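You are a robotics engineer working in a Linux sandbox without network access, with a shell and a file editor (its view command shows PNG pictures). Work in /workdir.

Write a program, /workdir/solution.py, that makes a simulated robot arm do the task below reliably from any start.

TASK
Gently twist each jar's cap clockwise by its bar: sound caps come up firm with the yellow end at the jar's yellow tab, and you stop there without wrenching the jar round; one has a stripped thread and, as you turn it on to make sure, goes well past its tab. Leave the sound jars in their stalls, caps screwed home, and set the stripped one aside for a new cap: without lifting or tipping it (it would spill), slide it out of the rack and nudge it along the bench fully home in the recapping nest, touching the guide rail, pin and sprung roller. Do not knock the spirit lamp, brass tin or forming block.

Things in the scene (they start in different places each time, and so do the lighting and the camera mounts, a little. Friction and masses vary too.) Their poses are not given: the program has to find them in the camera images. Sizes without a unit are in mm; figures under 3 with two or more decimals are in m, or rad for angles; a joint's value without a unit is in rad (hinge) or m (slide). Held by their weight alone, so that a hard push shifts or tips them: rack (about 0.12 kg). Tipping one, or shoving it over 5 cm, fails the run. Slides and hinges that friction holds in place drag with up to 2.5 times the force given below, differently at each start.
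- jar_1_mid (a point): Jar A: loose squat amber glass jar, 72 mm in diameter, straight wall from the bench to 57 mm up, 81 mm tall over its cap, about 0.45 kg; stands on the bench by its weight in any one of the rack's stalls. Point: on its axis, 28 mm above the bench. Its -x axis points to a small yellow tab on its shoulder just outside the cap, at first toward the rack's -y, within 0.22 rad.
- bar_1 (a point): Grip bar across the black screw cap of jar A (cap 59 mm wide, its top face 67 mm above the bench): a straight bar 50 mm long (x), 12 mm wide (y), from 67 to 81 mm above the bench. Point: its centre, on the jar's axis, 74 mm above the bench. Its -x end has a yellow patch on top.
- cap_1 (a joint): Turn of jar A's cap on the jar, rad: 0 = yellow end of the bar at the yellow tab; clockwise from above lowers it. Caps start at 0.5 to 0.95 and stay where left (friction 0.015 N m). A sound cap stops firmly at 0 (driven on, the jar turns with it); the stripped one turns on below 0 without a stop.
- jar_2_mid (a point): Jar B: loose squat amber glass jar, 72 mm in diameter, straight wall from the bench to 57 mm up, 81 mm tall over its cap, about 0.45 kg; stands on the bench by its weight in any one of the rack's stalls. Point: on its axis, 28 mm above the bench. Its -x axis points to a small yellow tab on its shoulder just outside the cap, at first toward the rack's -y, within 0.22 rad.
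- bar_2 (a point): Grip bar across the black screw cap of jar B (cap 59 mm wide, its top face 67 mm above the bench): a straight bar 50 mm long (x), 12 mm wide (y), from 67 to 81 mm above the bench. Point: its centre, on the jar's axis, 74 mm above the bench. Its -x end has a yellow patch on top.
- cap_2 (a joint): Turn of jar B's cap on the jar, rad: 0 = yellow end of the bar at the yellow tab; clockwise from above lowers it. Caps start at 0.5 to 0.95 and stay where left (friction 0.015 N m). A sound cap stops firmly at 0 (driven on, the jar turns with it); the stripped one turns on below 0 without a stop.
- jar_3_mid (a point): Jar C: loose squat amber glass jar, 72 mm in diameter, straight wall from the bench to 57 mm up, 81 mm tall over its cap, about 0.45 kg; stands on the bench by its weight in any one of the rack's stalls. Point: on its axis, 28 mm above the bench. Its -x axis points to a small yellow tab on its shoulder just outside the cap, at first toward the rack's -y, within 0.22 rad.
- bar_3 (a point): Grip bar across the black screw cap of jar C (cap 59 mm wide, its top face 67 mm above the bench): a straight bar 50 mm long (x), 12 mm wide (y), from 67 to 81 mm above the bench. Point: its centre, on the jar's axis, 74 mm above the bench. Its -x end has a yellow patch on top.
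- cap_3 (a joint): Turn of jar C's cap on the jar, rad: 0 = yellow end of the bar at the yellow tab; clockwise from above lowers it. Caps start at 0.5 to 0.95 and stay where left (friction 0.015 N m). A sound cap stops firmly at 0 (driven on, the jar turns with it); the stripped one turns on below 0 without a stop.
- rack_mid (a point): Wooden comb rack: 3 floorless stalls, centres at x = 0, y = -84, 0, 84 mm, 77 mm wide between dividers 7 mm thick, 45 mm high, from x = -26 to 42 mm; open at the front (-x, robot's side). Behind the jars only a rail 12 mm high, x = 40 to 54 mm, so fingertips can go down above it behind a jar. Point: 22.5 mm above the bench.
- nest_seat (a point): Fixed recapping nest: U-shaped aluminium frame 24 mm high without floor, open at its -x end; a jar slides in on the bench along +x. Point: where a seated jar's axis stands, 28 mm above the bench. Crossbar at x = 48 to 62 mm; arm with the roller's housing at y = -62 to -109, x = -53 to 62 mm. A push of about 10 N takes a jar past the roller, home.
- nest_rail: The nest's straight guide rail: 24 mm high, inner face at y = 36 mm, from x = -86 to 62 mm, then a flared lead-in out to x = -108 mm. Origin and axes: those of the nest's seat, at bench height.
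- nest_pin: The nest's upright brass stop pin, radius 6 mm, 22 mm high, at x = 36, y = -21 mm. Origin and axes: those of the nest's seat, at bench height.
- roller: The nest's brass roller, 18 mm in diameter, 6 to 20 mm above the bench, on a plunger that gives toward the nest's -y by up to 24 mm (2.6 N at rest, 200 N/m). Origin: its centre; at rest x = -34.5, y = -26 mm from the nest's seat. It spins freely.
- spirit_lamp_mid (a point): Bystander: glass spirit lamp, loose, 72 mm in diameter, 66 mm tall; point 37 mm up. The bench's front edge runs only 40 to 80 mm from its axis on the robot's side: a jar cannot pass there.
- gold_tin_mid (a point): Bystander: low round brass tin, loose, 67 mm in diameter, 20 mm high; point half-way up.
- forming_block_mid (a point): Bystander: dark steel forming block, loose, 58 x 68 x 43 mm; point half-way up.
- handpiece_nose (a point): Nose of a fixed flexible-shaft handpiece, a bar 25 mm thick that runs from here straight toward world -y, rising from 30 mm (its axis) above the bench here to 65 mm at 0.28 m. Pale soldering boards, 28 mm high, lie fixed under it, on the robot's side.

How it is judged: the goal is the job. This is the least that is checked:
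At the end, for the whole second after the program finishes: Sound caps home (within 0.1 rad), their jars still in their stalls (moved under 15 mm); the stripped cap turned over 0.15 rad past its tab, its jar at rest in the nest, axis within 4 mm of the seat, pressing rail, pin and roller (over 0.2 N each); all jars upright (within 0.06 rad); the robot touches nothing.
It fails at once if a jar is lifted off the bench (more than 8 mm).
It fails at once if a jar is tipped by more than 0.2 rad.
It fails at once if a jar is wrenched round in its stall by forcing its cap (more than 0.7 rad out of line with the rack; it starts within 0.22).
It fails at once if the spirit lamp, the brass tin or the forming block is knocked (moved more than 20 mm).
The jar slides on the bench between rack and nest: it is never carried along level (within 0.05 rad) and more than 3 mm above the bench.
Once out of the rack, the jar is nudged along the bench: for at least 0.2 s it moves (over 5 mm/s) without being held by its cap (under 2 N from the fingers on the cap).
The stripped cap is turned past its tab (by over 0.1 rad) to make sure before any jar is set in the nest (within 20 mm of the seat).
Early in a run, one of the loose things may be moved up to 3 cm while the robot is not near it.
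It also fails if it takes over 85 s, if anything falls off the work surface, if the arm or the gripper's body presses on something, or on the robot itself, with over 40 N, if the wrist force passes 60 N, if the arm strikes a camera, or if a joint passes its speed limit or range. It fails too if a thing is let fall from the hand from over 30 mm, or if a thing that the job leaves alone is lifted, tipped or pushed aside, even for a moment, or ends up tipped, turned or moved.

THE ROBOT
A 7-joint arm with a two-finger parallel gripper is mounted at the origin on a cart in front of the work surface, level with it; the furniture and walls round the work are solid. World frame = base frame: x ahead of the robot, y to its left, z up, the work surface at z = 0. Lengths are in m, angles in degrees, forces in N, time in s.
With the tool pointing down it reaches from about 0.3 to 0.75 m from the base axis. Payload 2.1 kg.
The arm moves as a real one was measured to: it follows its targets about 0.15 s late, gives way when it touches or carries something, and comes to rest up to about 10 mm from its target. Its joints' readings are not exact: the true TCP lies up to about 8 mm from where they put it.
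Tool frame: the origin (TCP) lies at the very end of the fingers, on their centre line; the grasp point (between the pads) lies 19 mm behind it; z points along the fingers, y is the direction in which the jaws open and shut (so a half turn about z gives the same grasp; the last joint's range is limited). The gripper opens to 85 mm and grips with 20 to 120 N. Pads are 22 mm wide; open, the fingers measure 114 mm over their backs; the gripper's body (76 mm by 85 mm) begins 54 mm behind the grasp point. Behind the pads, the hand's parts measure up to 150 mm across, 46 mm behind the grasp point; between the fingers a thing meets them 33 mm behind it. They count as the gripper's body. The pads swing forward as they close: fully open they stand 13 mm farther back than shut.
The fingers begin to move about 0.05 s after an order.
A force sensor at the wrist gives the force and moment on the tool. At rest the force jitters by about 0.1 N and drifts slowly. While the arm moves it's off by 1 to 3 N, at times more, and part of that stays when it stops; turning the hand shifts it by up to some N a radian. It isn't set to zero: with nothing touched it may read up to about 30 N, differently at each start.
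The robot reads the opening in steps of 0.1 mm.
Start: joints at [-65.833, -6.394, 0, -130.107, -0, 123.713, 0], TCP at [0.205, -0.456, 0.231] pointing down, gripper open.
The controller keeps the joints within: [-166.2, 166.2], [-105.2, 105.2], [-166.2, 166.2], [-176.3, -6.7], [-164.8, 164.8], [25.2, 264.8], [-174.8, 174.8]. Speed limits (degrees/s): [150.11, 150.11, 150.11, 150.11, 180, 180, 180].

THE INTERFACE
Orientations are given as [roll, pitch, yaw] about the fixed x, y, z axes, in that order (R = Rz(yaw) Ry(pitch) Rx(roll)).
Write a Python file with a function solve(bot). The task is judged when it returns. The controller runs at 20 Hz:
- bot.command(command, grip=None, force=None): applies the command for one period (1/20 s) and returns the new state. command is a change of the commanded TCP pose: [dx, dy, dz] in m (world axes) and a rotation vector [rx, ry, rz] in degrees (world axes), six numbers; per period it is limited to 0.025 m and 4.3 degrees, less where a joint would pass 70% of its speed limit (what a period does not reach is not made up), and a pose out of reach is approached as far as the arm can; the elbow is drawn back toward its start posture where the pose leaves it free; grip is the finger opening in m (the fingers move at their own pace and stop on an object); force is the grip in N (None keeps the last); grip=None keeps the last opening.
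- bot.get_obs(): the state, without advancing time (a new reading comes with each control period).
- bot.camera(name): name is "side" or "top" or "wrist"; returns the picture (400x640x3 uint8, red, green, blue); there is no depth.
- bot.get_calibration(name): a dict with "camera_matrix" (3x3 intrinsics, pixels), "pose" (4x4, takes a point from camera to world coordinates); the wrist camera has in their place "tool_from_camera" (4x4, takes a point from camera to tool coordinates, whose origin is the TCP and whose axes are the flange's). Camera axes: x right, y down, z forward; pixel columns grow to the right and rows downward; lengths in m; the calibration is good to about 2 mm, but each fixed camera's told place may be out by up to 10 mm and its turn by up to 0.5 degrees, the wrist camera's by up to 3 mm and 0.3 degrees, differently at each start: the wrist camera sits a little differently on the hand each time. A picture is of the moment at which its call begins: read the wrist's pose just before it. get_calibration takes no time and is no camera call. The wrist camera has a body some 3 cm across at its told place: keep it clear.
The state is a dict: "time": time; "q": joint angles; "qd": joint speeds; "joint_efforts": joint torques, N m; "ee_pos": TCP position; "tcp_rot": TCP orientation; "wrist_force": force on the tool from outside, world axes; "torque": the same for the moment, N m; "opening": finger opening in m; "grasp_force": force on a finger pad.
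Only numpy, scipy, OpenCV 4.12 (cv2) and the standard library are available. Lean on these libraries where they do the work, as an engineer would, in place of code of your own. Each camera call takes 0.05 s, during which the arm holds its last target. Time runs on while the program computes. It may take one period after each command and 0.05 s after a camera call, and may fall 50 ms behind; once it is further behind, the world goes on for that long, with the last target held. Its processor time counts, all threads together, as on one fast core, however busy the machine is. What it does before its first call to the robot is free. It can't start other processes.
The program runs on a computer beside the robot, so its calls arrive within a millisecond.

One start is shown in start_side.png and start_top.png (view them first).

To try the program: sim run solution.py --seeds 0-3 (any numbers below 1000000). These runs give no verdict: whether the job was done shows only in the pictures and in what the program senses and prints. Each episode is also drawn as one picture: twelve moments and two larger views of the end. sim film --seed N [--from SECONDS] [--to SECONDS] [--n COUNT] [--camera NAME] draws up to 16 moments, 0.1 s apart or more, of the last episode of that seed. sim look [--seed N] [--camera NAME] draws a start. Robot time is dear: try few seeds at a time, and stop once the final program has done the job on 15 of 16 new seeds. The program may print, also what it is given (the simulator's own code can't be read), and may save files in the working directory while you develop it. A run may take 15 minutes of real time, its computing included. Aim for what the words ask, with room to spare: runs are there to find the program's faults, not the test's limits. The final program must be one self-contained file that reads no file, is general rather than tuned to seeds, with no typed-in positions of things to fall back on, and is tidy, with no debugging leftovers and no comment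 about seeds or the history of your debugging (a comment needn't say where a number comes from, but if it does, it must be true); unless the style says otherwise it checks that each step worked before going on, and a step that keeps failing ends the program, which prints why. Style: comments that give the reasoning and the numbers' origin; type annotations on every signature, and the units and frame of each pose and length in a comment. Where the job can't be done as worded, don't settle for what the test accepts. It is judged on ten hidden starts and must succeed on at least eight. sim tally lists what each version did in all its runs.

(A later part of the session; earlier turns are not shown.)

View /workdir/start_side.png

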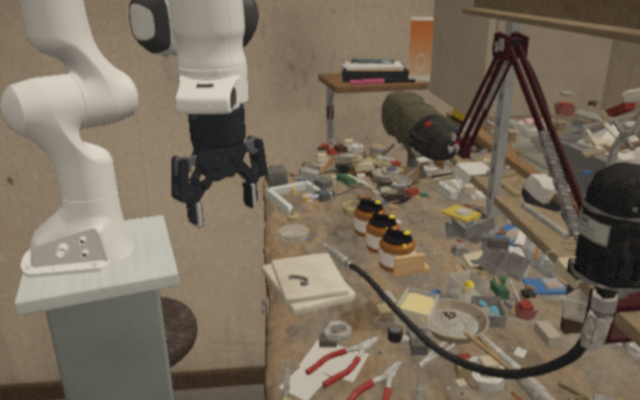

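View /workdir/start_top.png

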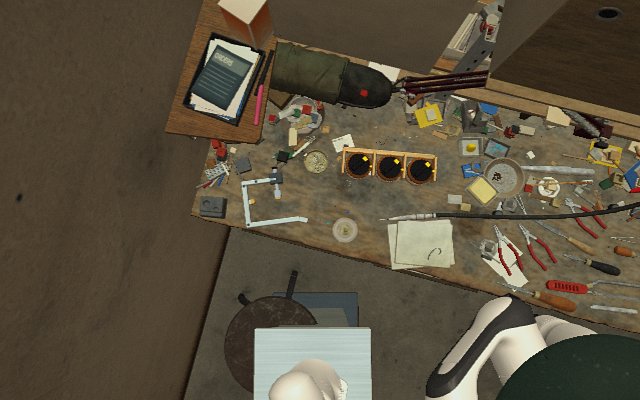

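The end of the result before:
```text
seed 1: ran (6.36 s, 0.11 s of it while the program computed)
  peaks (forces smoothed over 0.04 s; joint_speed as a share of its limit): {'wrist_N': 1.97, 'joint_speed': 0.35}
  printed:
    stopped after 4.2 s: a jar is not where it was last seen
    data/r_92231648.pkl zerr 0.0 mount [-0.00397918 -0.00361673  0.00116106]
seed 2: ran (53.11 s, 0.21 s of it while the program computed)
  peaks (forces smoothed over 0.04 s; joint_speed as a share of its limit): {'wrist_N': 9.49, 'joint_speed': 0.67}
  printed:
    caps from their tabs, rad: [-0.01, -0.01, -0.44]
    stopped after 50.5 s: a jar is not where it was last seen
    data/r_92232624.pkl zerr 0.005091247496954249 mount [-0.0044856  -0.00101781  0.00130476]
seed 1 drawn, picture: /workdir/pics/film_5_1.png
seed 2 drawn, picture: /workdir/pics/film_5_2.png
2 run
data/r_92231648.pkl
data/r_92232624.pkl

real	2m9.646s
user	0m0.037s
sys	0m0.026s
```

```bash
cd /workdir; python3 dev/an.py data/r_92231648.pkl; python3 dev/an.py data/r_92232624.pkl | grep -v locate_jar; python3 - <<'E'
import pickle,cv2,numpy as np
a=pickle.load(open('data/r_92231648.pkl','rb'));b=pickle.load(open('data/r_92232624.pkl','rb'))
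D=lambda v:cv2.imdecode(v[1],1)[...,::-1]
ims=[D(a['views'][-1])]+[D(b['views'][i]) for i in (1,8,-6,-5,-4,-3,-2,-1)]
cv2.imwrite('c.png',np.vstack([np.hstack(ims[i:i+3]) for i in (0,3,6)]))
E
```

View /workdir/c.png

View /workdir/a.png

View /workdir/b.png

```text
find_row       0.05 0.05 v-1 [[ 0.5824 -0.267 ] [ 0.5824 -0.185 ] [ 0.5784 -0.099 ]]
fit_nest       0.05 0.05 v-1 [0.4582 0.1234 1.8005]
find_nest      0.05 0.05 v-1 [0.4582 0.1234 1.8005]
find_row       2.96 2.96 v1 [[ 0.5931 -0.2897] [ 0.5931 -0.2057] [ 0.5911 -0.1217]]
locate_jar     2.96 2.96 v1 [ 0.5945 -0.2906]
locate_jar     2.96 2.96 v1 [ 0.5943 -0.206 ]
locate_jar     2.96 2.96 v1 [ 0.5924 -0.1196]
locate_jar     4.16 4.16 v2 [ 0.5939 -0.2859]
locate_jar     4.16 4.16 v2 FAIL a jar is not where it was last seen
inspect        2.96 4.16 v2 FAIL a jar is not where it was last seen
find_row       0.05 0.05 v-1 [[ 0.5842 -0.3125] [ 0.5922 -0.2305] [ 0.6022 -0.1465]]
fit_nest       0.05 0.05 v-1 [0.4753 0.1171 1.6935]
find_nest      0.05 0.05 v-1 [0.4753 0.1171 1.6935]
find_row       2.86 2.86 v1 [[ 0.5769 -0.3238] [ 0.5869 -0.2418] [ 0.5969 -0.1598]]
inspect        2.86 4.06 v2 {'axis': ([ 0.5801, -0.3209]), 'bar': (-1.0564603312200016), 'tab': (-1.6351177086075408)}
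take_bar       4.06 8.91 v2 None
read_held_jar  9.91 9.91 v3 [ 0.5766 -0.3242] turn 0.321 tab -1.777 tz 0.008 fz -2.8
read_held_jar  10.01 10.01 v4 [ 0.5765 -0.3242] turn 0.290 tab -1.775 tz 0.010 fz -2.0
read_held_jar  10.11 10.11 v5 [ 0.5766 -0.3241] turn 0.276 tab -1.774 tz 0.012 fz -1.4
read_held_jar  10.21 10.21 v6 [ 0.5766 -0.3241] turn 0.266 tab -1.773 tz 0.015 fz -0.9
read_held_jar  10.31 10.31 v7 [ 0.5766 -0.3241] turn 0.256 tab -1.774 tz 0.017 fz -0.7
read_held_jar  10.41 10.41 v8 [ 0.5765 -0.324 ] turn 0.243 tab -1.772 tz 0.022 fz -0.3
read_held_jar  10.51 10.51 v9 [ 0.5767 -0.3239] turn 0.233 tab -1.773 tz 0.015 fz 0.1
read_held_jar  10.61 10.61 v10 [ 0.5766 -0.3239] turn 0.221 tab -1.772 tz 0.017 fz 0.4
read_held_jar  10.71 10.71 v11 [ 0.5767 -0.3239] turn 0.209 tab -1.773 tz 0.016 fz 0.5
read_held_jar  10.81 10.81 v12 [ 0.5766 -0.3238] turn 0.192 tab -1.769 tz 0.020 fz 0.5
read_held_jar  10.91 10.91 v13 [ 0.5773 -0.3236] turn 0.164 tab -1.756 tz 0.017 fz 0.4
read_held_jar  11.01 11.01 v14 [ 0.5782 -0.3234] turn 0.134 tab -1.741 tz 0.012 fz -0.5
read_held_jar  11.11 11.11 v15 [ 0.5793 -0.3232] turn 0.104 tab -1.727 tz 0.009 fz -1.3
read_held_jar  11.21 11.21 v16 [ 0.5801 -0.3229] turn 0.074 tab -1.713 tz 0.009 fz -1.5
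read_held_jar  11.31 11.31 v17 [ 0.5804 -0.3229] turn 0.053 tab -1.709 tz 0.011 fz 0.0
read_held_jar  11.41 11.41 v18 [ 0.5803 -0.3229] turn 0.035 tab -1.707 tz 0.015 fz 1.6
read_held_jar  11.51 11.51 v19 [ 0.5803 -0.3229] turn 0.018 tab -1.707 tz 0.018 fz 2.6
read_held_jar  11.61 11.61 v20 [ 0.5802 -0.3229] turn 0.000 tab -1.705 tz 0.020 fz 2.6
read_held_jar  11.71 11.71 v21 [ 0.5803 -0.3227] turn -0.001 tab -1.719 tz 0.039 fz 2.7
read_held_jar  11.81 11.81 v22 [ 0.5804 -0.3225] turn -0.002 tab -1.733 tz 0.064 fz 2.8
read_held_jar  11.91 11.91 v23 [ 0.5805 -0.3223] turn -0.004 tab -1.747 tz 0.089 fz 2.9
twist          8.91 12.01 v23 None
let_go         12.01 12.81 v23 None
inspect        12.81 13.51 v24 {'axis': ([ 0.5801, -0.3221]), 'bar': (-1.779155094249153), 'tab': (-1.772090458442685)}
inspect        13.51 14.66 v25 {'axis': ([ 0.589 , -0.2384]), 'bar': (-1.0804526212703536), 'tab': (-1.8927376116870402)}
take_bar       14.66 18.16 v25 None
read_held_jar  19.56 19.56 v26 [ 0.5871 -0.238 ] turn 0.195 tab -1.907 tz 0.031 fz 3.3
read_held_jar  19.66 19.66 v27 [ 0.5871 -0.2379] turn 0.174 tab -1.909 tz 0.036 fz 3.4
read_held_jar  19.76 19.76 v28 [ 0.587  -0.2377] turn 0.170 tab -1.915 tz 0.036 fz 3.6
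read_held_jar  19.86 19.86 v29 [ 0.587  -0.2377] turn 0.167 tab -1.921 tz 0.037 fz 3.7
read_held_jar  19.96 19.96 v30 [ 0.587  -0.2375] turn 0.162 tab -1.928 tz 0.032 fz 3.6
read_held_jar  20.06 20.06 v31 [ 0.587  -0.2372] turn 0.156 tab -1.934 tz 0.030 fz 3.4
read_held_jar  20.16 20.16 v32 [ 0.5869 -0.2369] turn 0.152 tab -1.943 tz 0.032 fz 3.6
read_held_jar  20.26 20.26 v33 [ 0.5871 -0.2366] turn 0.150 tab -1.955 tz 0.038 fz 3.6
read_held_jar  20.36 20.36 v34 [ 0.587  -0.2365] turn 0.139 tab -1.958 tz 0.037 fz 3.9
read_held_jar  20.46 20.46 v35 [ 0.5871 -0.2365] turn 0.124 tab -1.958 tz 0.035 fz 3.9
read_held_jar  20.56 20.56 v36 [ 0.587  -0.2364] turn 0.109 tab -1.958 tz 0.035 fz 4.1
read_held_jar  20.66 20.66 v37 [ 0.5871 -0.2365] turn 0.094 tab -1.959 tz 0.039 fz 4.2
read_held_jar  20.76 20.76 v38 [ 0.5871 -0.2364] turn 0.080 tab -1.961 tz 0.042 fz 4.3
read_held_jar  20.86 20.86 v39 [ 0.5871 -0.2364] turn 0.063 tab -1.960 tz 0.044 fz 4.3
read_held_jar  20.96 20.96 v40 [ 0.5872 -0.2364] turn 0.049 tab -1.963 tz 0.045 fz 4.4
read_held_jar  21.06 21.06 v41 [ 0.5872 -0.2363] turn 0.030 tab -1.960 tz 0.041 fz 4.4
read_held_jar  21.16 21.16 v42 [ 0.5872 -0.2363] turn 0.013 tab -1.960 tz 0.040 fz 4.5
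read_held_jar  21.26 21.26 v43 [ 0.5872 -0.2363] turn -0.000 tab -1.962 tz 0.041 fz 4.3
read_held_jar  21.36 21.36 v44 [ 0.5875 -0.2358] turn -0.000 tab -1.978 tz 0.050 fz 4.2
twist          18.16 21.46 v44 None
let_go         21.46 22.26 v44 None
inspect        22.26 22.96 v45 {'axis': ([ 0.5874, -0.2352]), 'bar': (-2.01739870153233), 'tab': (-2.0043618921226587)}
inspect        22.96 24.21 v46 {'axis': ([ 0.5989, -0.1542]), 'bar': (-1.1743938044400257), 'tab': (-1.8497349918356225)}
take_bar       24.21 27.71 v46 None
read_held_jar  28.91 28.91 v47 [ 0.5972 -0.1537] turn 0.164 tab -1.845 tz 0.029 fz 4.1
read_held_jar  29.01 29.01 v48 [ 0.5972 -0.1537] turn 0.144 tab -1.845 tz 0.029 fz 3.9
read_held_jar  29.11 29.11 v49 [ 0.5972 -0.1537] turn 0.138 tab -1.846 tz 0.025 fz 3.8
read_held_jar  29.21 29.21 v50 [ 0.5972 -0.1537] turn 0.131 tab -1.846 tz 0.021 fz 3.8
read_held_jar  29.31 29.31 v51 [ 0.5972 -0.1537] turn 0.121 tab -1.847 tz 0.022 fz 3.7
read_held_jar  29.41 29.41 v52 [ 0.5972 -0.1537] turn 0.112 tab -1.850 tz 0.019 fz 3.7
read_held_jar  29.51 29.51 v53 [ 0.5971 -0.1537] turn 0.100 tab -1.849 tz 0.021 fz 3.7
read_held_jar  29.61 29.61 v54 [ 0.5971 -0.1536] turn 0.086 tab -1.848 tz 0.020 fz 3.7
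read_held_jar  29.71 29.71 v55 [ 0.5971 -0.1537] turn 0.074 tab -1.850 tz 0.024 fz 3.8
read_held_jar  29.81 29.81 v56 [ 0.5971 -0.1537] turn 0.061 tab -1.852 tz 0.029 fz 3.7
read_held_jar  29.91 29.91 v57 [ 0.5971 -0.1536] turn 0.046 tab -1.852 tz 0.032 fz 3.6
read_held_jar  30.01 30.01 v58 [ 0.5971 -0.1536] turn 0.028 tab -1.850 tz 0.031 fz 3.5
read_held_jar  30.11 30.11 v59 [ 0.597  -0.1535] turn 0.012 tab -1.850 tz 0.028 fz 3.5
read_held_jar  30.21 30.21 v60 [ 0.597  -0.1536] turn -0.005 tab -1.850 tz 0.028 fz 3.6
read_held_jar  30.31 30.31 v61 [ 0.5971 -0.1535] turn -0.021 tab -1.849 tz 0.024 fz 3.6
read_held_jar  30.41 30.41 v62 [ 0.597  -0.1534] turn -0.041 tab -1.846 tz 0.025 fz 3.6
read_held_jar  30.51 30.51 v63 [ 0.597  -0.1534] turn -0.059 tab -1.845 tz 0.029 fz 3.6
read_held_jar  30.61 30.61 v64 [ 0.597  -0.1534] turn -0.074 tab -1.846 tz 0.032 fz 3.7
read_held_jar  30.71 30.71 v65 [ 0.5971 -0.1533] turn -0.089 tab -1.847 tz 0.031 fz 3.8
read_held_jar  30.81 30.81 v66 [ 0.5971 -0.1533] turn -0.104 tab -1.848 tz 0.028 fz 3.9
read_held_jar  30.91 30.91 v67 [ 0.597  -0.1533] turn -0.120 tab -1.848 tz 0.029 fz 4.0
read_held_jar  31.01 31.01 v68 [ 0.597  -0.1532] turn -0.136 tab -1.848 tz 0.026 fz 4.2
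read_held_jar  31.11 31.11 v69 [ 0.5971 -0.1532] turn -0.149 tab -1.852 tz 0.022 fz 4.2
read_held_jar  31.21 31.21 v70 [ 0.5971 -0.1532] turn -0.171 tab -1.853 tz 0.027 fz 4.3
read_held_jar  31.31 31.31 v71 [ 0.5971 -0.1531] turn -0.202 tab -1.855 tz 0.030 fz 4.4
read_held_jar  31.41 31.41 v72 [ 0.5971 -0.153 ] turn -0.243 tab -1.852 tz 0.037 fz 4.5
read_held_jar  31.51 31.51 v73 [ 0.5972 -0.1529] turn -0.282 tab -1.852 tz 0.037 fz 4.5
read_held_jar  31.61 31.61 v74 [ 0.5973 -0.1529] turn -0.326 tab -1.850 tz 0.038 fz 4.3
read_held_jar  31.71 31.71 v75 [ 0.5972 -0.1528] turn -0.365 tab -1.852 tz 0.039 fz 4.1
twist          27.71 31.81 v75 None
let_go         31.81 32.61 v75 None
inspect        32.61 33.31 v76 {'axis': ([ 0.5962, -0.1525]), 'bar': (-2.2910250979883524), 'tab': (-1.854247060454226)}
fit_nest       37.71 37.71 v79 [0.4753 0.111  1.6863]
survey         33.31 37.71 v79 {'rack': ([ 0.5879, -0.2366, -0.0945]), 'nest': ([0.4753, 0.111 , 1.6863]), 'sound': ([[ 0.5801, -0.3221],       [ 0.5874, -0.2352]]), 'lamp': ([ 0.4129, -0.0875]), 'tin': ([ 0.6089, -0.0535]), 'nose': ([ 0.4571, -0.2051])}
plan_route     39.06 39.06 v80 (([ 0.516 , -0.1439,  0.4877,  0.0299]), ([1.5762, 1.8183]))
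take_bar       39.06 42.56 v80 None
let_go         45.46 46.26 v80 None
slide_out      37.71 46.26 v80 [ 0.516  -0.1439]
plan_route     46.26 46.26 v80 (([ 0.516 , -0.1439,  0.4877,  0.0299]), ([1.5735, 1.8335]))
plan_route     47.36 47.36 v81 (([ 0.5134, -0.1453,  0.4877,  0.0299]), ([1.5738, 1.8265]))
follow         49.91 50.46 v82 FAIL a jar is not where it was last seen
```

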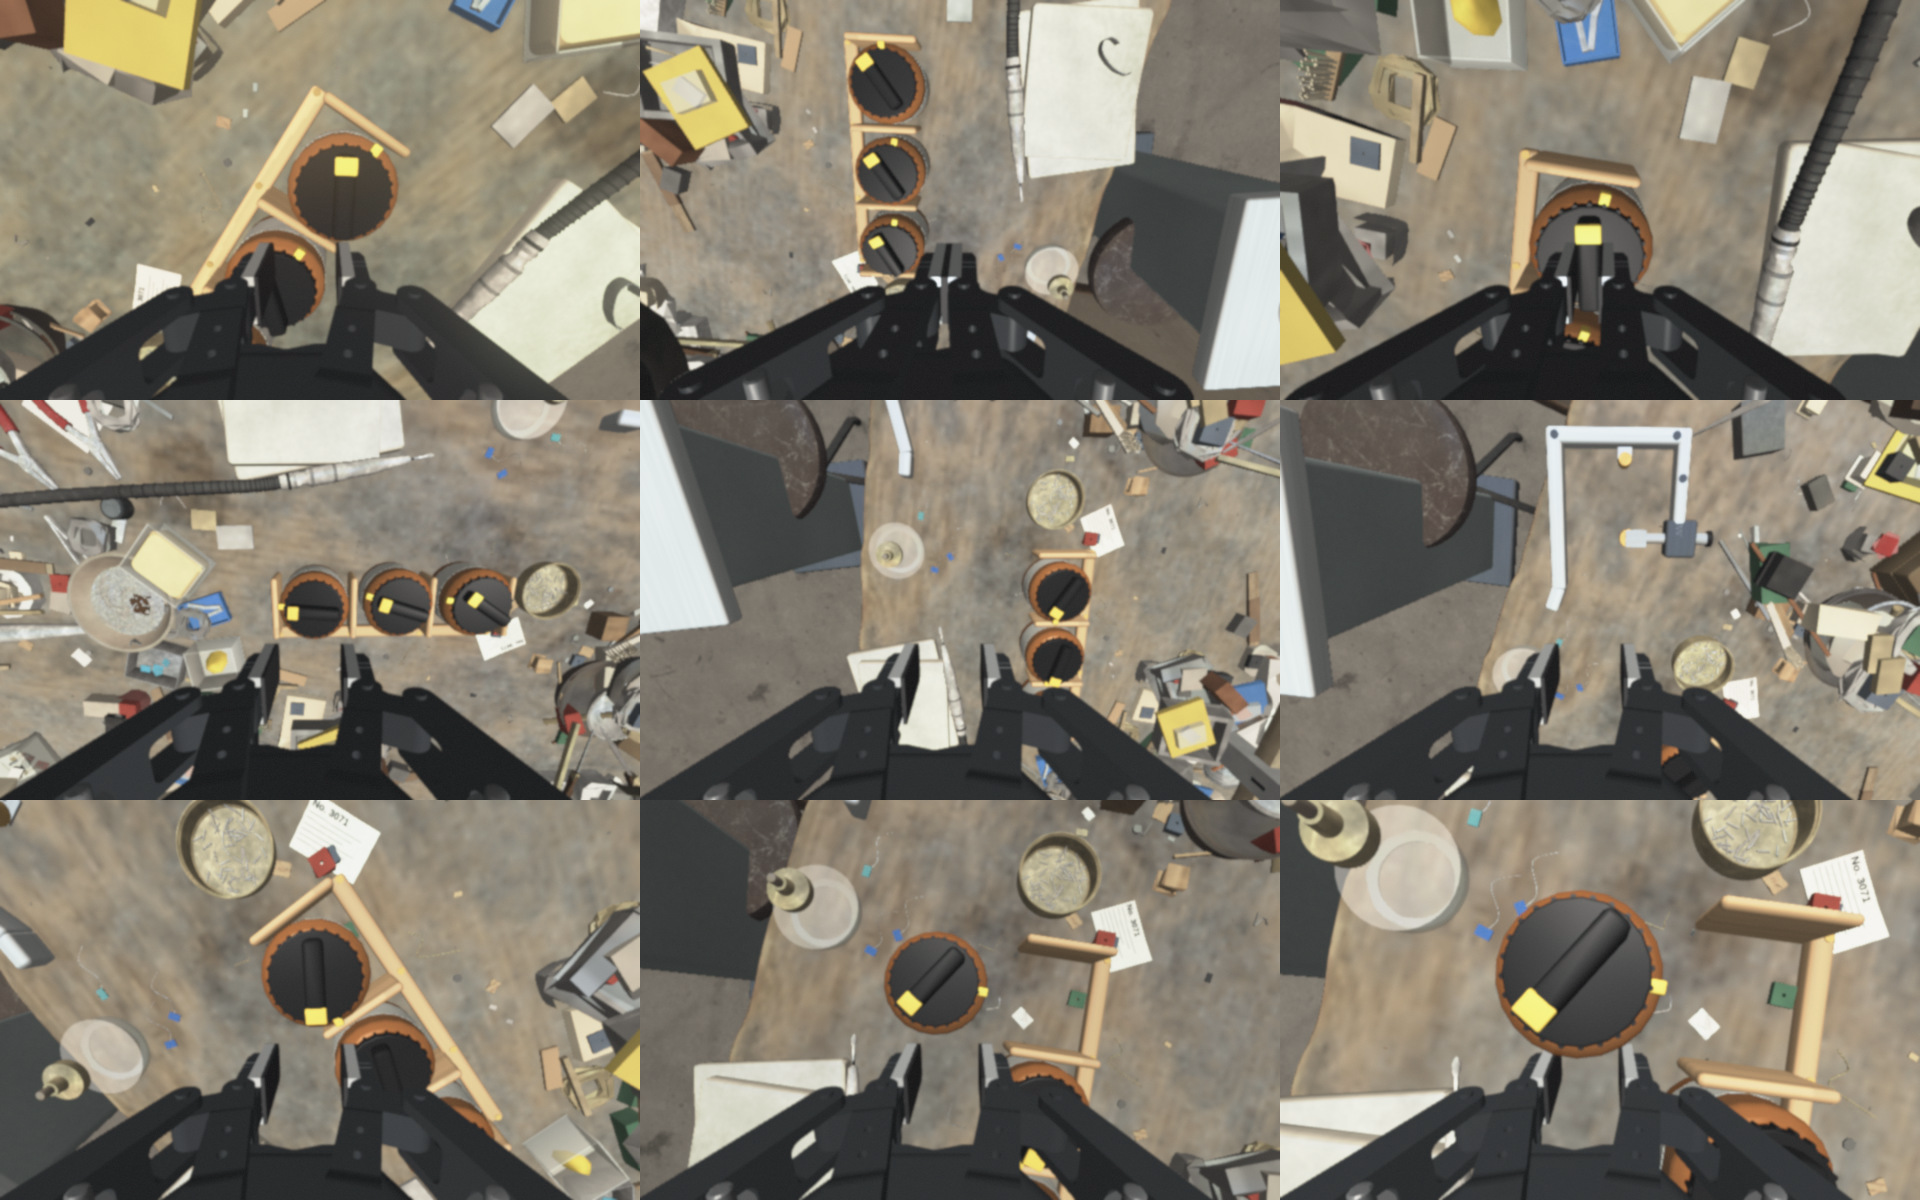

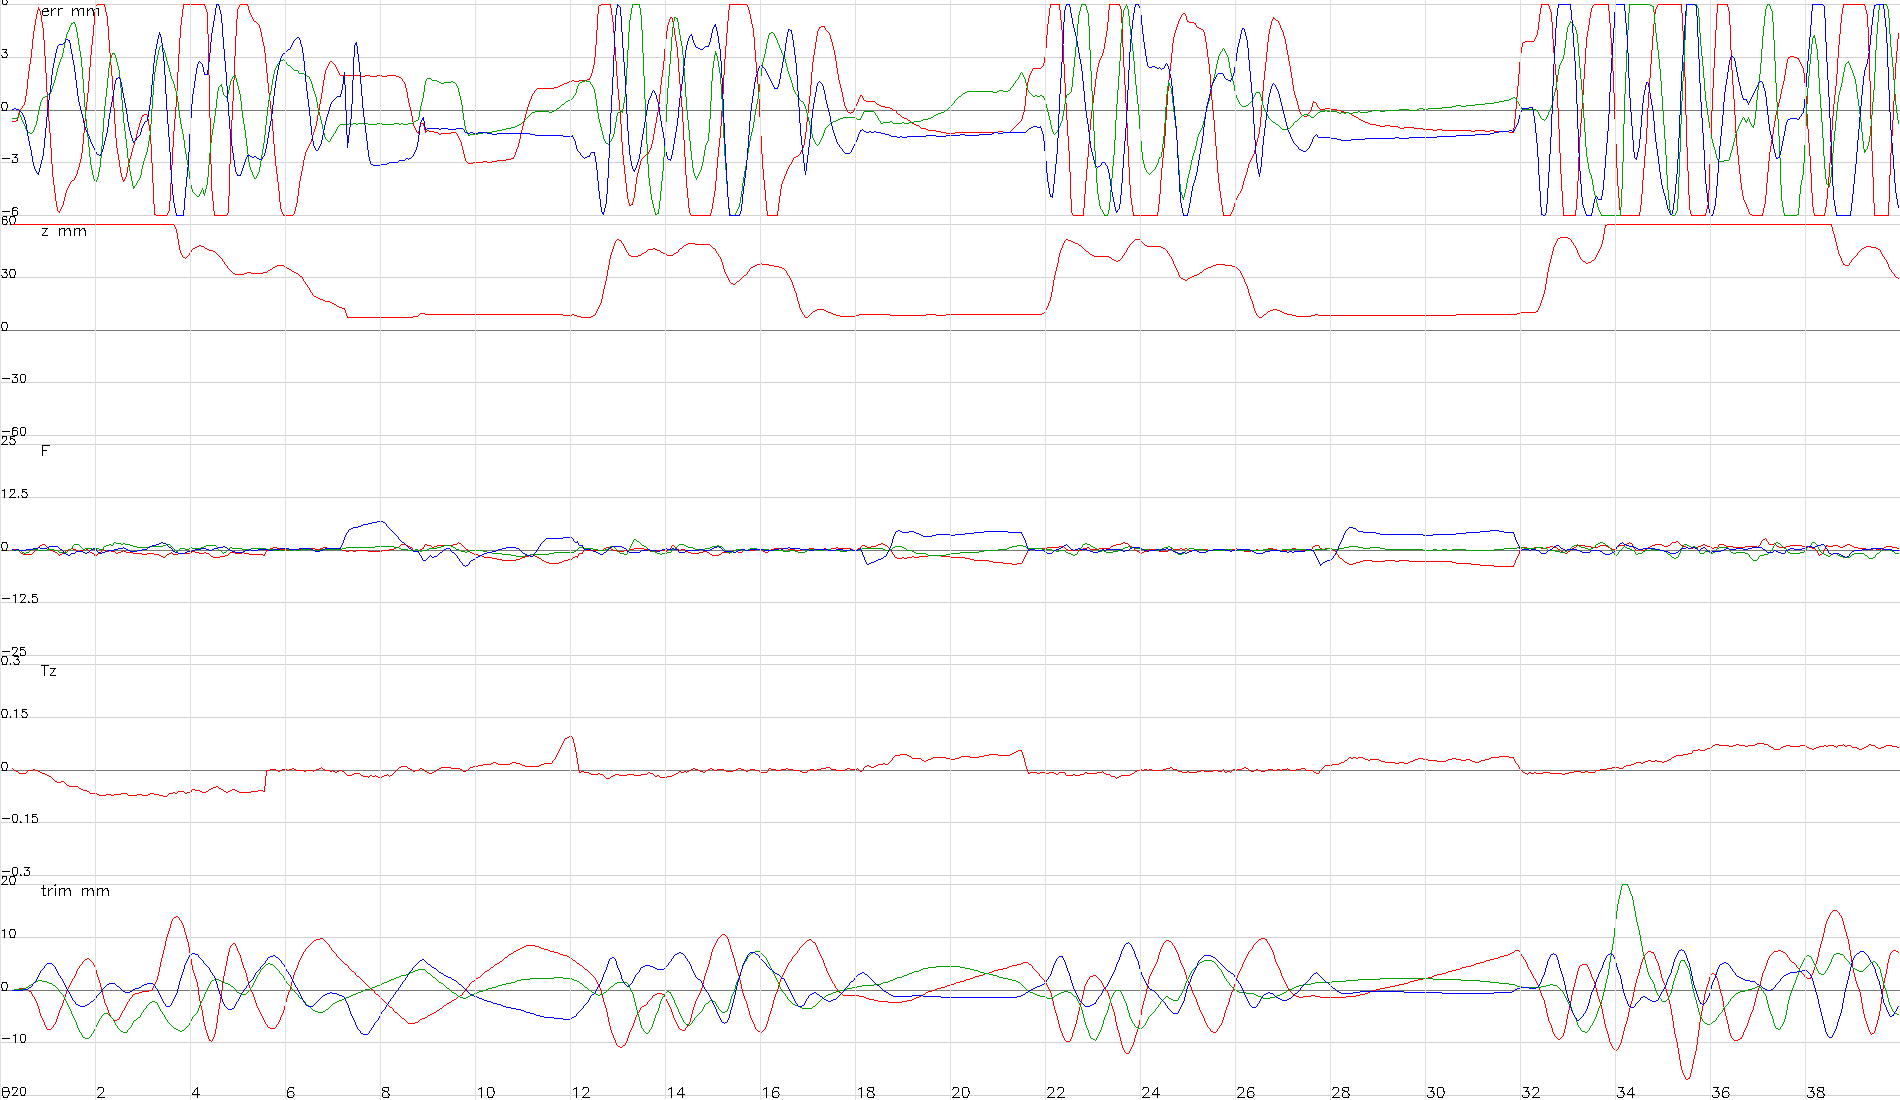

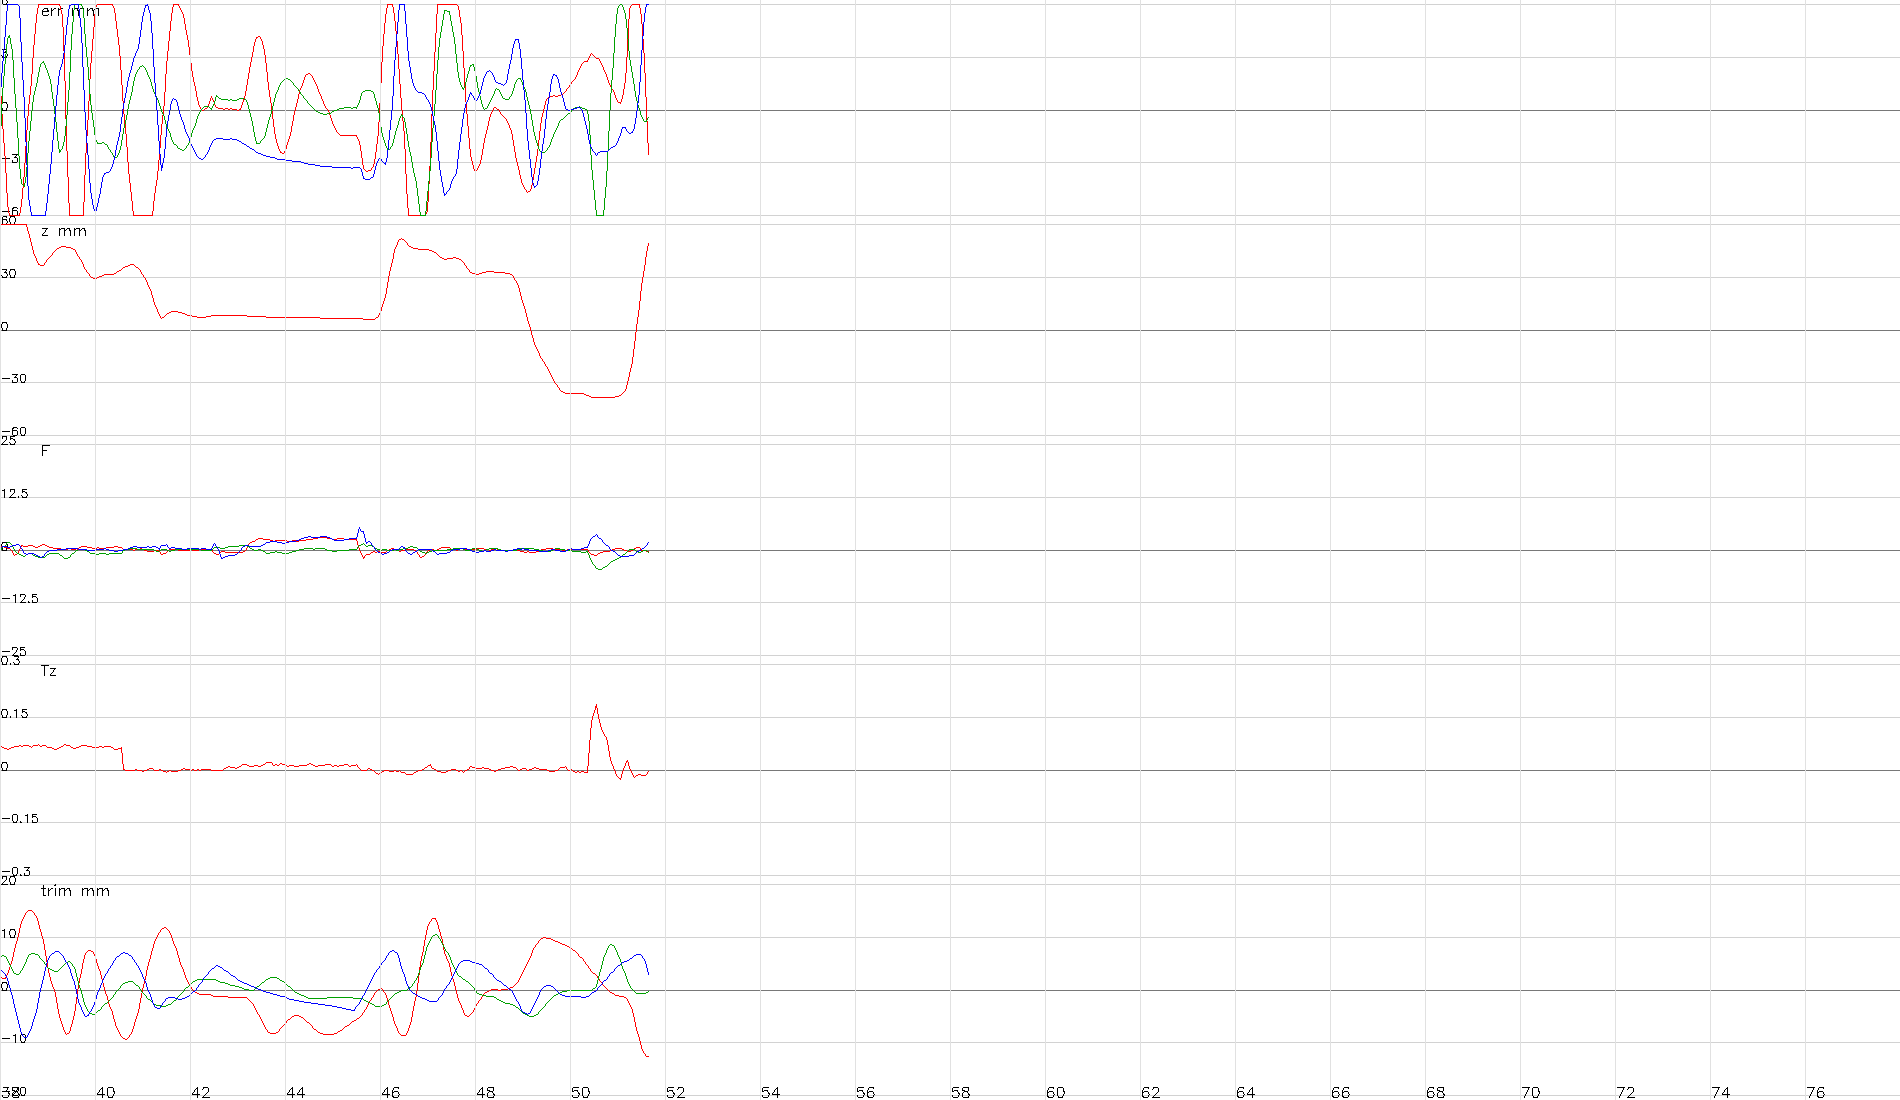

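```bash
cd /workdir; cat > dev/fit.py <<'E'
import pickle,glob,numpy as np,sys
from scipy.spatial.transform import Rotation as R
from scipy.optimize import least_squares
np.set_printoptions(precision=4,suppress=True,linewidth=200)
DH=[(0,.333,0),(0,0,-90),(0,.316,90),(.0825,0,90),(-.0825,.384,-90),(0,0,90),(.088,0,90)]
def kin(q,tool=.107+.163):
    T=np.eye(4); ax=[];og=[]
    for (a,d,al),th in zip(DH,q):
        c,s=np.cos(np.radians(al)),np.sin(np.radians(al)); ct,st=np.cos(th),np.sin(th)
        T=T@np.array([[ct,-st,0,a],[st*c,ct*c,-s,-d*s],[st*s,ct*s,c,d*c],[0,0,0,1]]); ax.append(T[:3,2]); og.append(T[:3,3])
    p=T[:3,3]+T[:3,2]*tool; ax=np.array(ax)
    return p,T[:3,:3],np.vstack([np.cross(ax,p-np.array(og)).T,ax.T])
def data():
    cal,top,log,pics=pickle.load(open(glob.glob('data/p1_*')[0],'rb'))
    yield [(c,R.from_quat(q),o) for c,q,o in log]
    for f in sys.argv[1:]:
        L=pickle.load(open(f,'rb')); out=[]
        for o,t in zip(L['obs'],L['tgt']):
            ze=o['ee_pos'][2]-t[8]
            if abs(t[11])<2 : out.append((t[1:4]+t[15:18]+[0,0,ze],R.from_rotvec(t[18:21])*R.from_euler('xyz',[np.pi,t[5],t[4]]),o))
        yield out
if __name__=='__main__':
  for D in data():
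    t=np.array([o['time'] for _,_,o in D]); q=np.radians([o['q'] for _,_,o in D]); qd=np.radians([o['qd'] for _,_,o in D])
    print('fk',kin(q[50])[0]-D[50][2]['ee_pos'], 'qd noise',qd[:3].std())
    J=np.array([kin(x)[2] for x in q]); qdd=np.gradient(qd,t,axis=0)
    e=np.array([np.r_[c-o['ee_pos'],(r*R.from_euler('xyz',o['tcp_rot'],degrees=True).inv()).as_rotvec()] for c,r,o in D])
    W=np.array([1,1,1,.3,.3,.3])
    for v0 in (.005,.01,.02):
        A=np.concatenate([J*qd[:,None],J*np.tanh(qd/v0)[:,None],J*qdd[:,None]],2)*W[:,None]
        x=np.linalg.lstsq(A.reshape(-1,21),(e*W).ravel(),rcond=None)[0]
        print(v0,'rms',((A@x-e*W)).std(0)*1e3,'\n tau',x[:7],'\n d',x[7:14],'\n m',x[14:])
E
python3 dev/fit.py data/r_92232624.pkl
cat > dev/t4.py <<'E'
import pickle,sys
exec(open('solution.py').read())
np.set_printoptions(precision=2,suppress=True,linewidth=200)
for f,i,g in [('data/r_92231648.pkl',2,(.594,-.286)),('data/r_92232624.pkl',82,(.513,-.14)),('data/r_92232624.pkl',81,(.513,-.145)),('data/r_92232624.pkl',25,(.589,-.238))]:
    t,im,K,P=pickle.load(open(f,'rb'))['views'][i]; v=View(cv2.imdecode(im,1),K,P); c=fit_cap(v,np.array(g))
    r=np.arange(.02,.042,.001); s=v.sample(c+unit(np.linspace(0,6.28,60))[:,None]*r[:,None],CAP_Z)
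    print(c*1000,'\n',np.median(redness(s),0),'\n',np.median((s[...,0]-s[...,1])/(s[...,0]+s[...,1]+20),0))
E
python3 dev/t4.py
```

```text
fk [ 0.0001 -0.      0.0104] qd noise 0.0007611910773789998
0.005 rms [2.997  2.4279 1.9023 3.1657 3.3715 2.7937] 
 tau [0.1368 0.1908 0.1337 0.193  0.2247 0.1563 0.1929] 
 d [0.0011 0.0067 0.0018 0.0042 0.01   0.0193 0.0147] 
 m [0.0114 0.0129 0.0104 0.0062 0.0089 0.0091 0.0108]
0.01 rms [2.9129 2.4253 1.9178 3.2013 3.4071 2.8764] 
 tau [0.1375 0.1858 0.1341 0.1877 0.2166 0.1216 0.1912] 
 d [0.0011 0.008  0.0017 0.0055 0.012  0.0227 0.0156] 
 m [0.0112 0.0125 0.0106 0.0053 0.0087 0.0084 0.0108]
0.02 rms [2.8024 2.4742 1.9453 3.2812 3.4775 2.9753] 
 tau [0.1392 0.1809 0.1345 0.1822 0.2055 0.0762 0.1898] 
 d [0.0009 0.0091 0.0016 0.0065 0.0149 0.0279 0.0163] 
 m [0.011  0.0124 0.0109 0.0048 0.0088 0.0081 0.0107]
fk [ 0.0001 -0.      0.0104] qd noise 0.001471150993499098
0.005 rms [4.388  2.7222 3.2576 2.6816 3.6458 2.8012] 
 tau [0.1318 0.169  0.119  0.1747 0.2312 0.2053 0.1931] 
 d [0.0011 0.0021 0.002  0.0007 0.0105 0.01   0.0145] 
 m [0.0091 0.0148 0.0134 0.014  0.0123 0.0151 0.0115]
0.01 rms [4.3772 2.705  3.2665 2.6644 3.608  2.7688] 
 tau [0.1306 0.1685 0.1162 0.1748 0.2254 0.2004 0.1919] 
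 d [0.0014 0.0023 0.0025 0.0009 0.0116 0.0113 0.0155] 
 m [0.0092 0.0148 0.0134 0.014  0.0124 0.0152 0.0115]
0.02 rms [4.3861 2.7007 3.2854 2.6875 3.6174 2.7605] 
 tau [0.1303 0.1681 0.113  0.175  0.2201 0.1959 0.1907] 
 d [0.0014 0.0024 0.0031 0.0009 0.0128 0.0124 0.0164] 
 m [0.0092 0.0149 0.0134 0.014  0.0126 0.0153 0.0115]
[ 593.67 -286.17] 
 [0.1  0.1  0.1  0.1  0.1  0.1  0.1  0.1  0.11 0.14 0.27 0.32 0.35 0.34 0.28 0.23 0.21 0.13 0.12 0.11 0.12 0.13] 
 [0.04 0.04 0.04 0.04 0.04 0.04 0.04 0.04 0.04 0.06 0.13 0.16 0.17 0.17 0.12 0.08 0.06 0.04 0.03 0.03 0.04 0.03]
[ 514.18 -144.08] 
 [0.   0.   0.   0.   0.   0.   0.   0.01 0.25 0.37 0.36 0.27 0.12 0.07 0.07 0.06 0.06 0.06 0.07 0.07 0.07 0.07] 
 [0.   0.   0.   0.   0.   0.   0.   0.01 0.14 0.19 0.18 0.13 0.04 0.02 0.02 0.02 0.02 0.02 0.02 0.03 0.02 0.02]
[ 513.41 -145.39] 
 [0.   0.   0.   0.   0.   0.   0.   0.01 0.15 0.31 0.37 0.36 0.32 0.16 0.1  0.07 0.06 0.06 0.06 0.06 0.06 0.06] 
 [0.   0.   0.   0.   0.   0.   0.   0.01 0.08 0.17 0.19 0.18 0.16 0.07 0.04 0.03 0.02 0.02 0.02 0.02 0.02 0.02]
[ 588.96 -238.41] 
 [0.01 0.01 0.01 0.01 0.01 0.01 0.01 0.01 0.09 0.28 0.36 0.36 0.34 0.24 0.2  0.15 0.1  0.1  0.11 0.11 0.11 0.11] 
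 [0.01 0.01 0.01 0.01 0.   0.   0.   0.   0.05 0.14 0.18 0.18 0.17 0.11 0.08 0.05 0.04 0.04 0.04 0.04 0.03 0.04]
```

```bash
cd /workdir; cat > dev/fit2.py <<'E'
import sys,cv2; sys.path.insert(0,'dev')
from fit import *
Ds=list(data())
ims=[]
for D,(t0,t1) in zip(Ds,[(3,21),(2,20)]):
    t=np.array([o['time'] for _,_,o in D]); q=np.radians([o['q'] for _,_,o in D]); qd=np.radians([o['qd'] for _,_,o in D])
    J=np.array([kin(x,.2804)[2] for x in q])
    e=np.array([np.r_[c-o['ee_pos'],(r*R.from_euler('xyz',o['tcp_rot'],degrees=True).inv()).as_rotvec()] for c,r,o in D])
    d=np.einsum('nij,nj->ni',np.linalg.pinv(J),e)
    im=np.full((7*170,950,3),255,np.uint8)
    for j in range(7):
        cv2.line(im,(0,j*170+85),(950,j*170+85),(150,150,150))
        for k in (-.02,-.01,.01,.02): cv2.line(im,(0,int(j*170+85-k*2000)),(950,int(j*170+85-k*2000)),(225,225,225))
        for y,c in ((d[:,j],(0,0,255)),(qd[:,j]*.16,(255,0,0))):
            cv2.polylines(im,[np.c_[(t-t0)/(t1-t0)*950,j*170+85-np.clip(y*2000,-84,84)].astype(np.int32)],False,c)
    ims.append(im)
cv2.imwrite('a.png',np.hstack(ims))
E
python3 dev/fit2.py data/r_92232624.pkl
```

View /workdir/a.png

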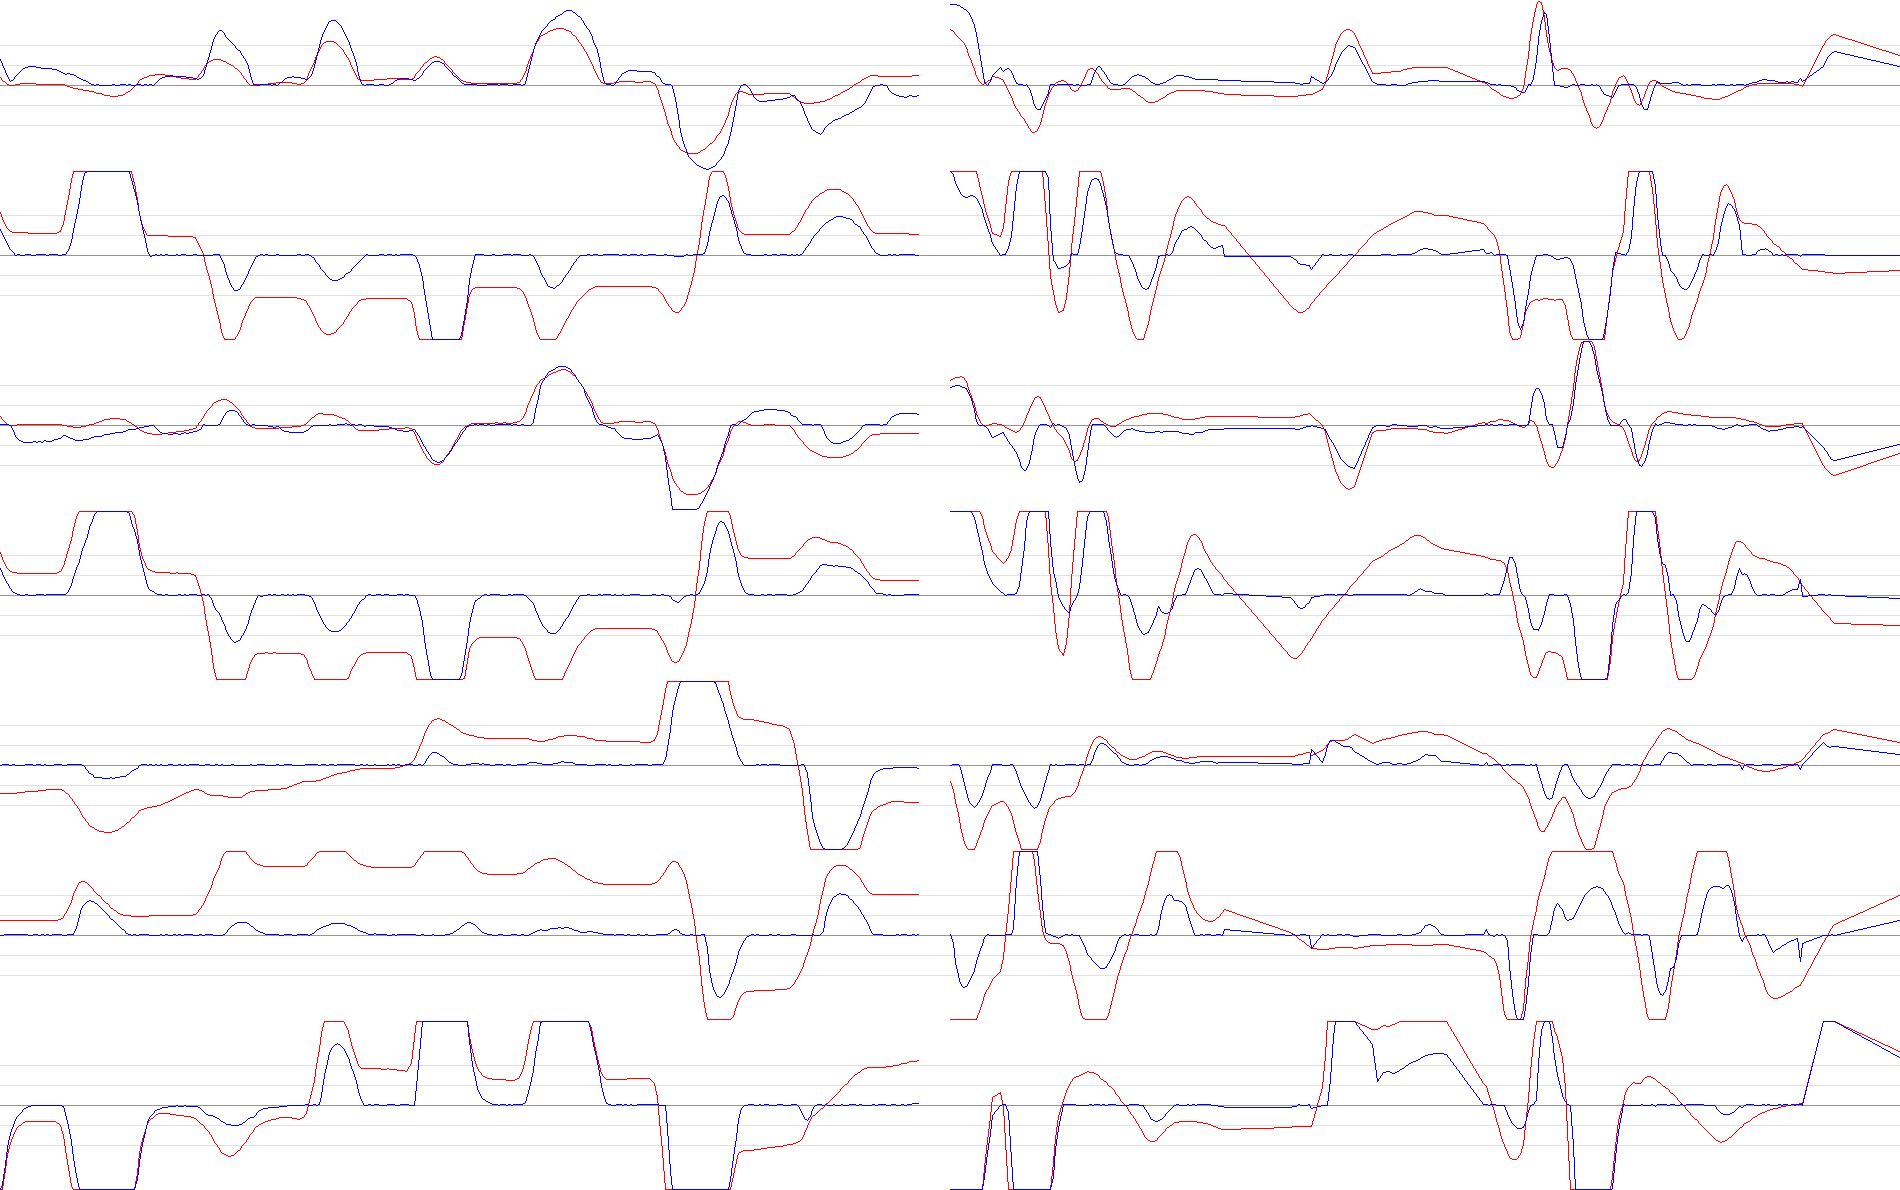

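```bash
cd /workdir; cat > dev/fit3.py <<'E'
import sys; sys.path.insert(0,'dev')
from fit import *
for D in data():
    t=np.array([o['time'] for _,_,o in D]); q=np.radians([o['q'] for _,_,o in D]); qd=np.radians([o['qd'] for _,_,o in D])
    J=np.array([kin(x,.2804)[2] for x in q]); qdd=np.gradient(qd,t,axis=0)
    e=np.array([np.r_[c-o['ee_pos'],(r*R.from_euler('xyz',o['tcp_rot'],degrees=True).inv()).as_rotvec()] for c,r,o in D])
    d=np.einsum('nij,nj->ni',np.linalg.pinv(J),e)
    N=np.array([np.linalg.svd(j)[2][-1] for j in J]); 
    for j in range(7):
        m=(np.abs(qd[:,j])>.015)
        A=np.c_[qd[:,j],np.sign(qd[:,j]),qdd[:,j],np.ones(len(t))]
        x=np.linalg.lstsq(A[m],d[m,j],rcond=None)[0]; print(j+1,m.sum(),x,(A[m]@x-d[m,j]).std().round(4))
    # joints 1,3,5,7 jointly, null component projected out
    m=(np.abs(qd[:,[0,2,4,6]])>.01).all(1); rows=[];b=[]
    for i in np.nonzero(m)[0]:
        P=np.eye(7)-np.outer(N[i],N[i]); A=np.hstack([P*qd[i],P*np.sign(qd[i]),P*qdd[i]]); k=[0,2,4,6]
        rows.append(A[k][:,[0,2,4,6,7,9,11,13,14,16,18,20]]); b.append(d[i,k])
    print(m.sum(),np.linalg.lstsq(np.vstack(rows),np.concatenate(b),rcond=None)[0].reshape(3,4))
E
python3 dev/fit3.py data/r_92232624.pkl
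```

```text
1 294 [ 0.1336 -0.0034  0.0118  0.0012] 0.004
2 175 [ 0.1708  0.0193  0.0199 -0.0058] 0.0019
3 260 [ 0.1423 -0.0015 -0.0014  0.0006] 0.005
4 202 [ 0.1994  0.0188  0.0193 -0.0084] 0.0045
5 83 [0.1654 0.0227 0.0074 0.0018] 0.0044
6 118 [ 0.0048  0.0404  0.0119 -0.0078] 0.0091
7 224 [ 0.2034  0.0062  0.0124 -0.002 ] 0.0092
37 [[ 0.1594  0.1248  0.2099  0.2153]
 [-0.0025 -0.0016  0.0141 -0.0047]
 [ 0.0136  0.0063  0.0029  0.0092]]
1 350 [0.1365 0.0022 0.0125 0.0003] 0.0101
2 495 [ 0.1659  0.0165  0.0197 -0.0045] 0.0096
3 388 [ 0.1448 -0.001   0.0067 -0.001 ] 0.0107
4 507 [ 0.2124  0.0136  0.0192 -0.0057] 0.013
5 261 [ 0.2228  0.0126  0.0071 -0.001 ] 0.0093
6 432 [0.1419 0.027  0.0127 0.0025] 0.0133
7 414 [ 0.1899  0.0168  0.0116 -0.0008] 0.011
123 [[0.1195 0.0812 0.2235 0.1912]
 [0.0064 0.0084 0.0128 0.0162]
 [0.0117 0.0215 0.0053 0.0093]]
```

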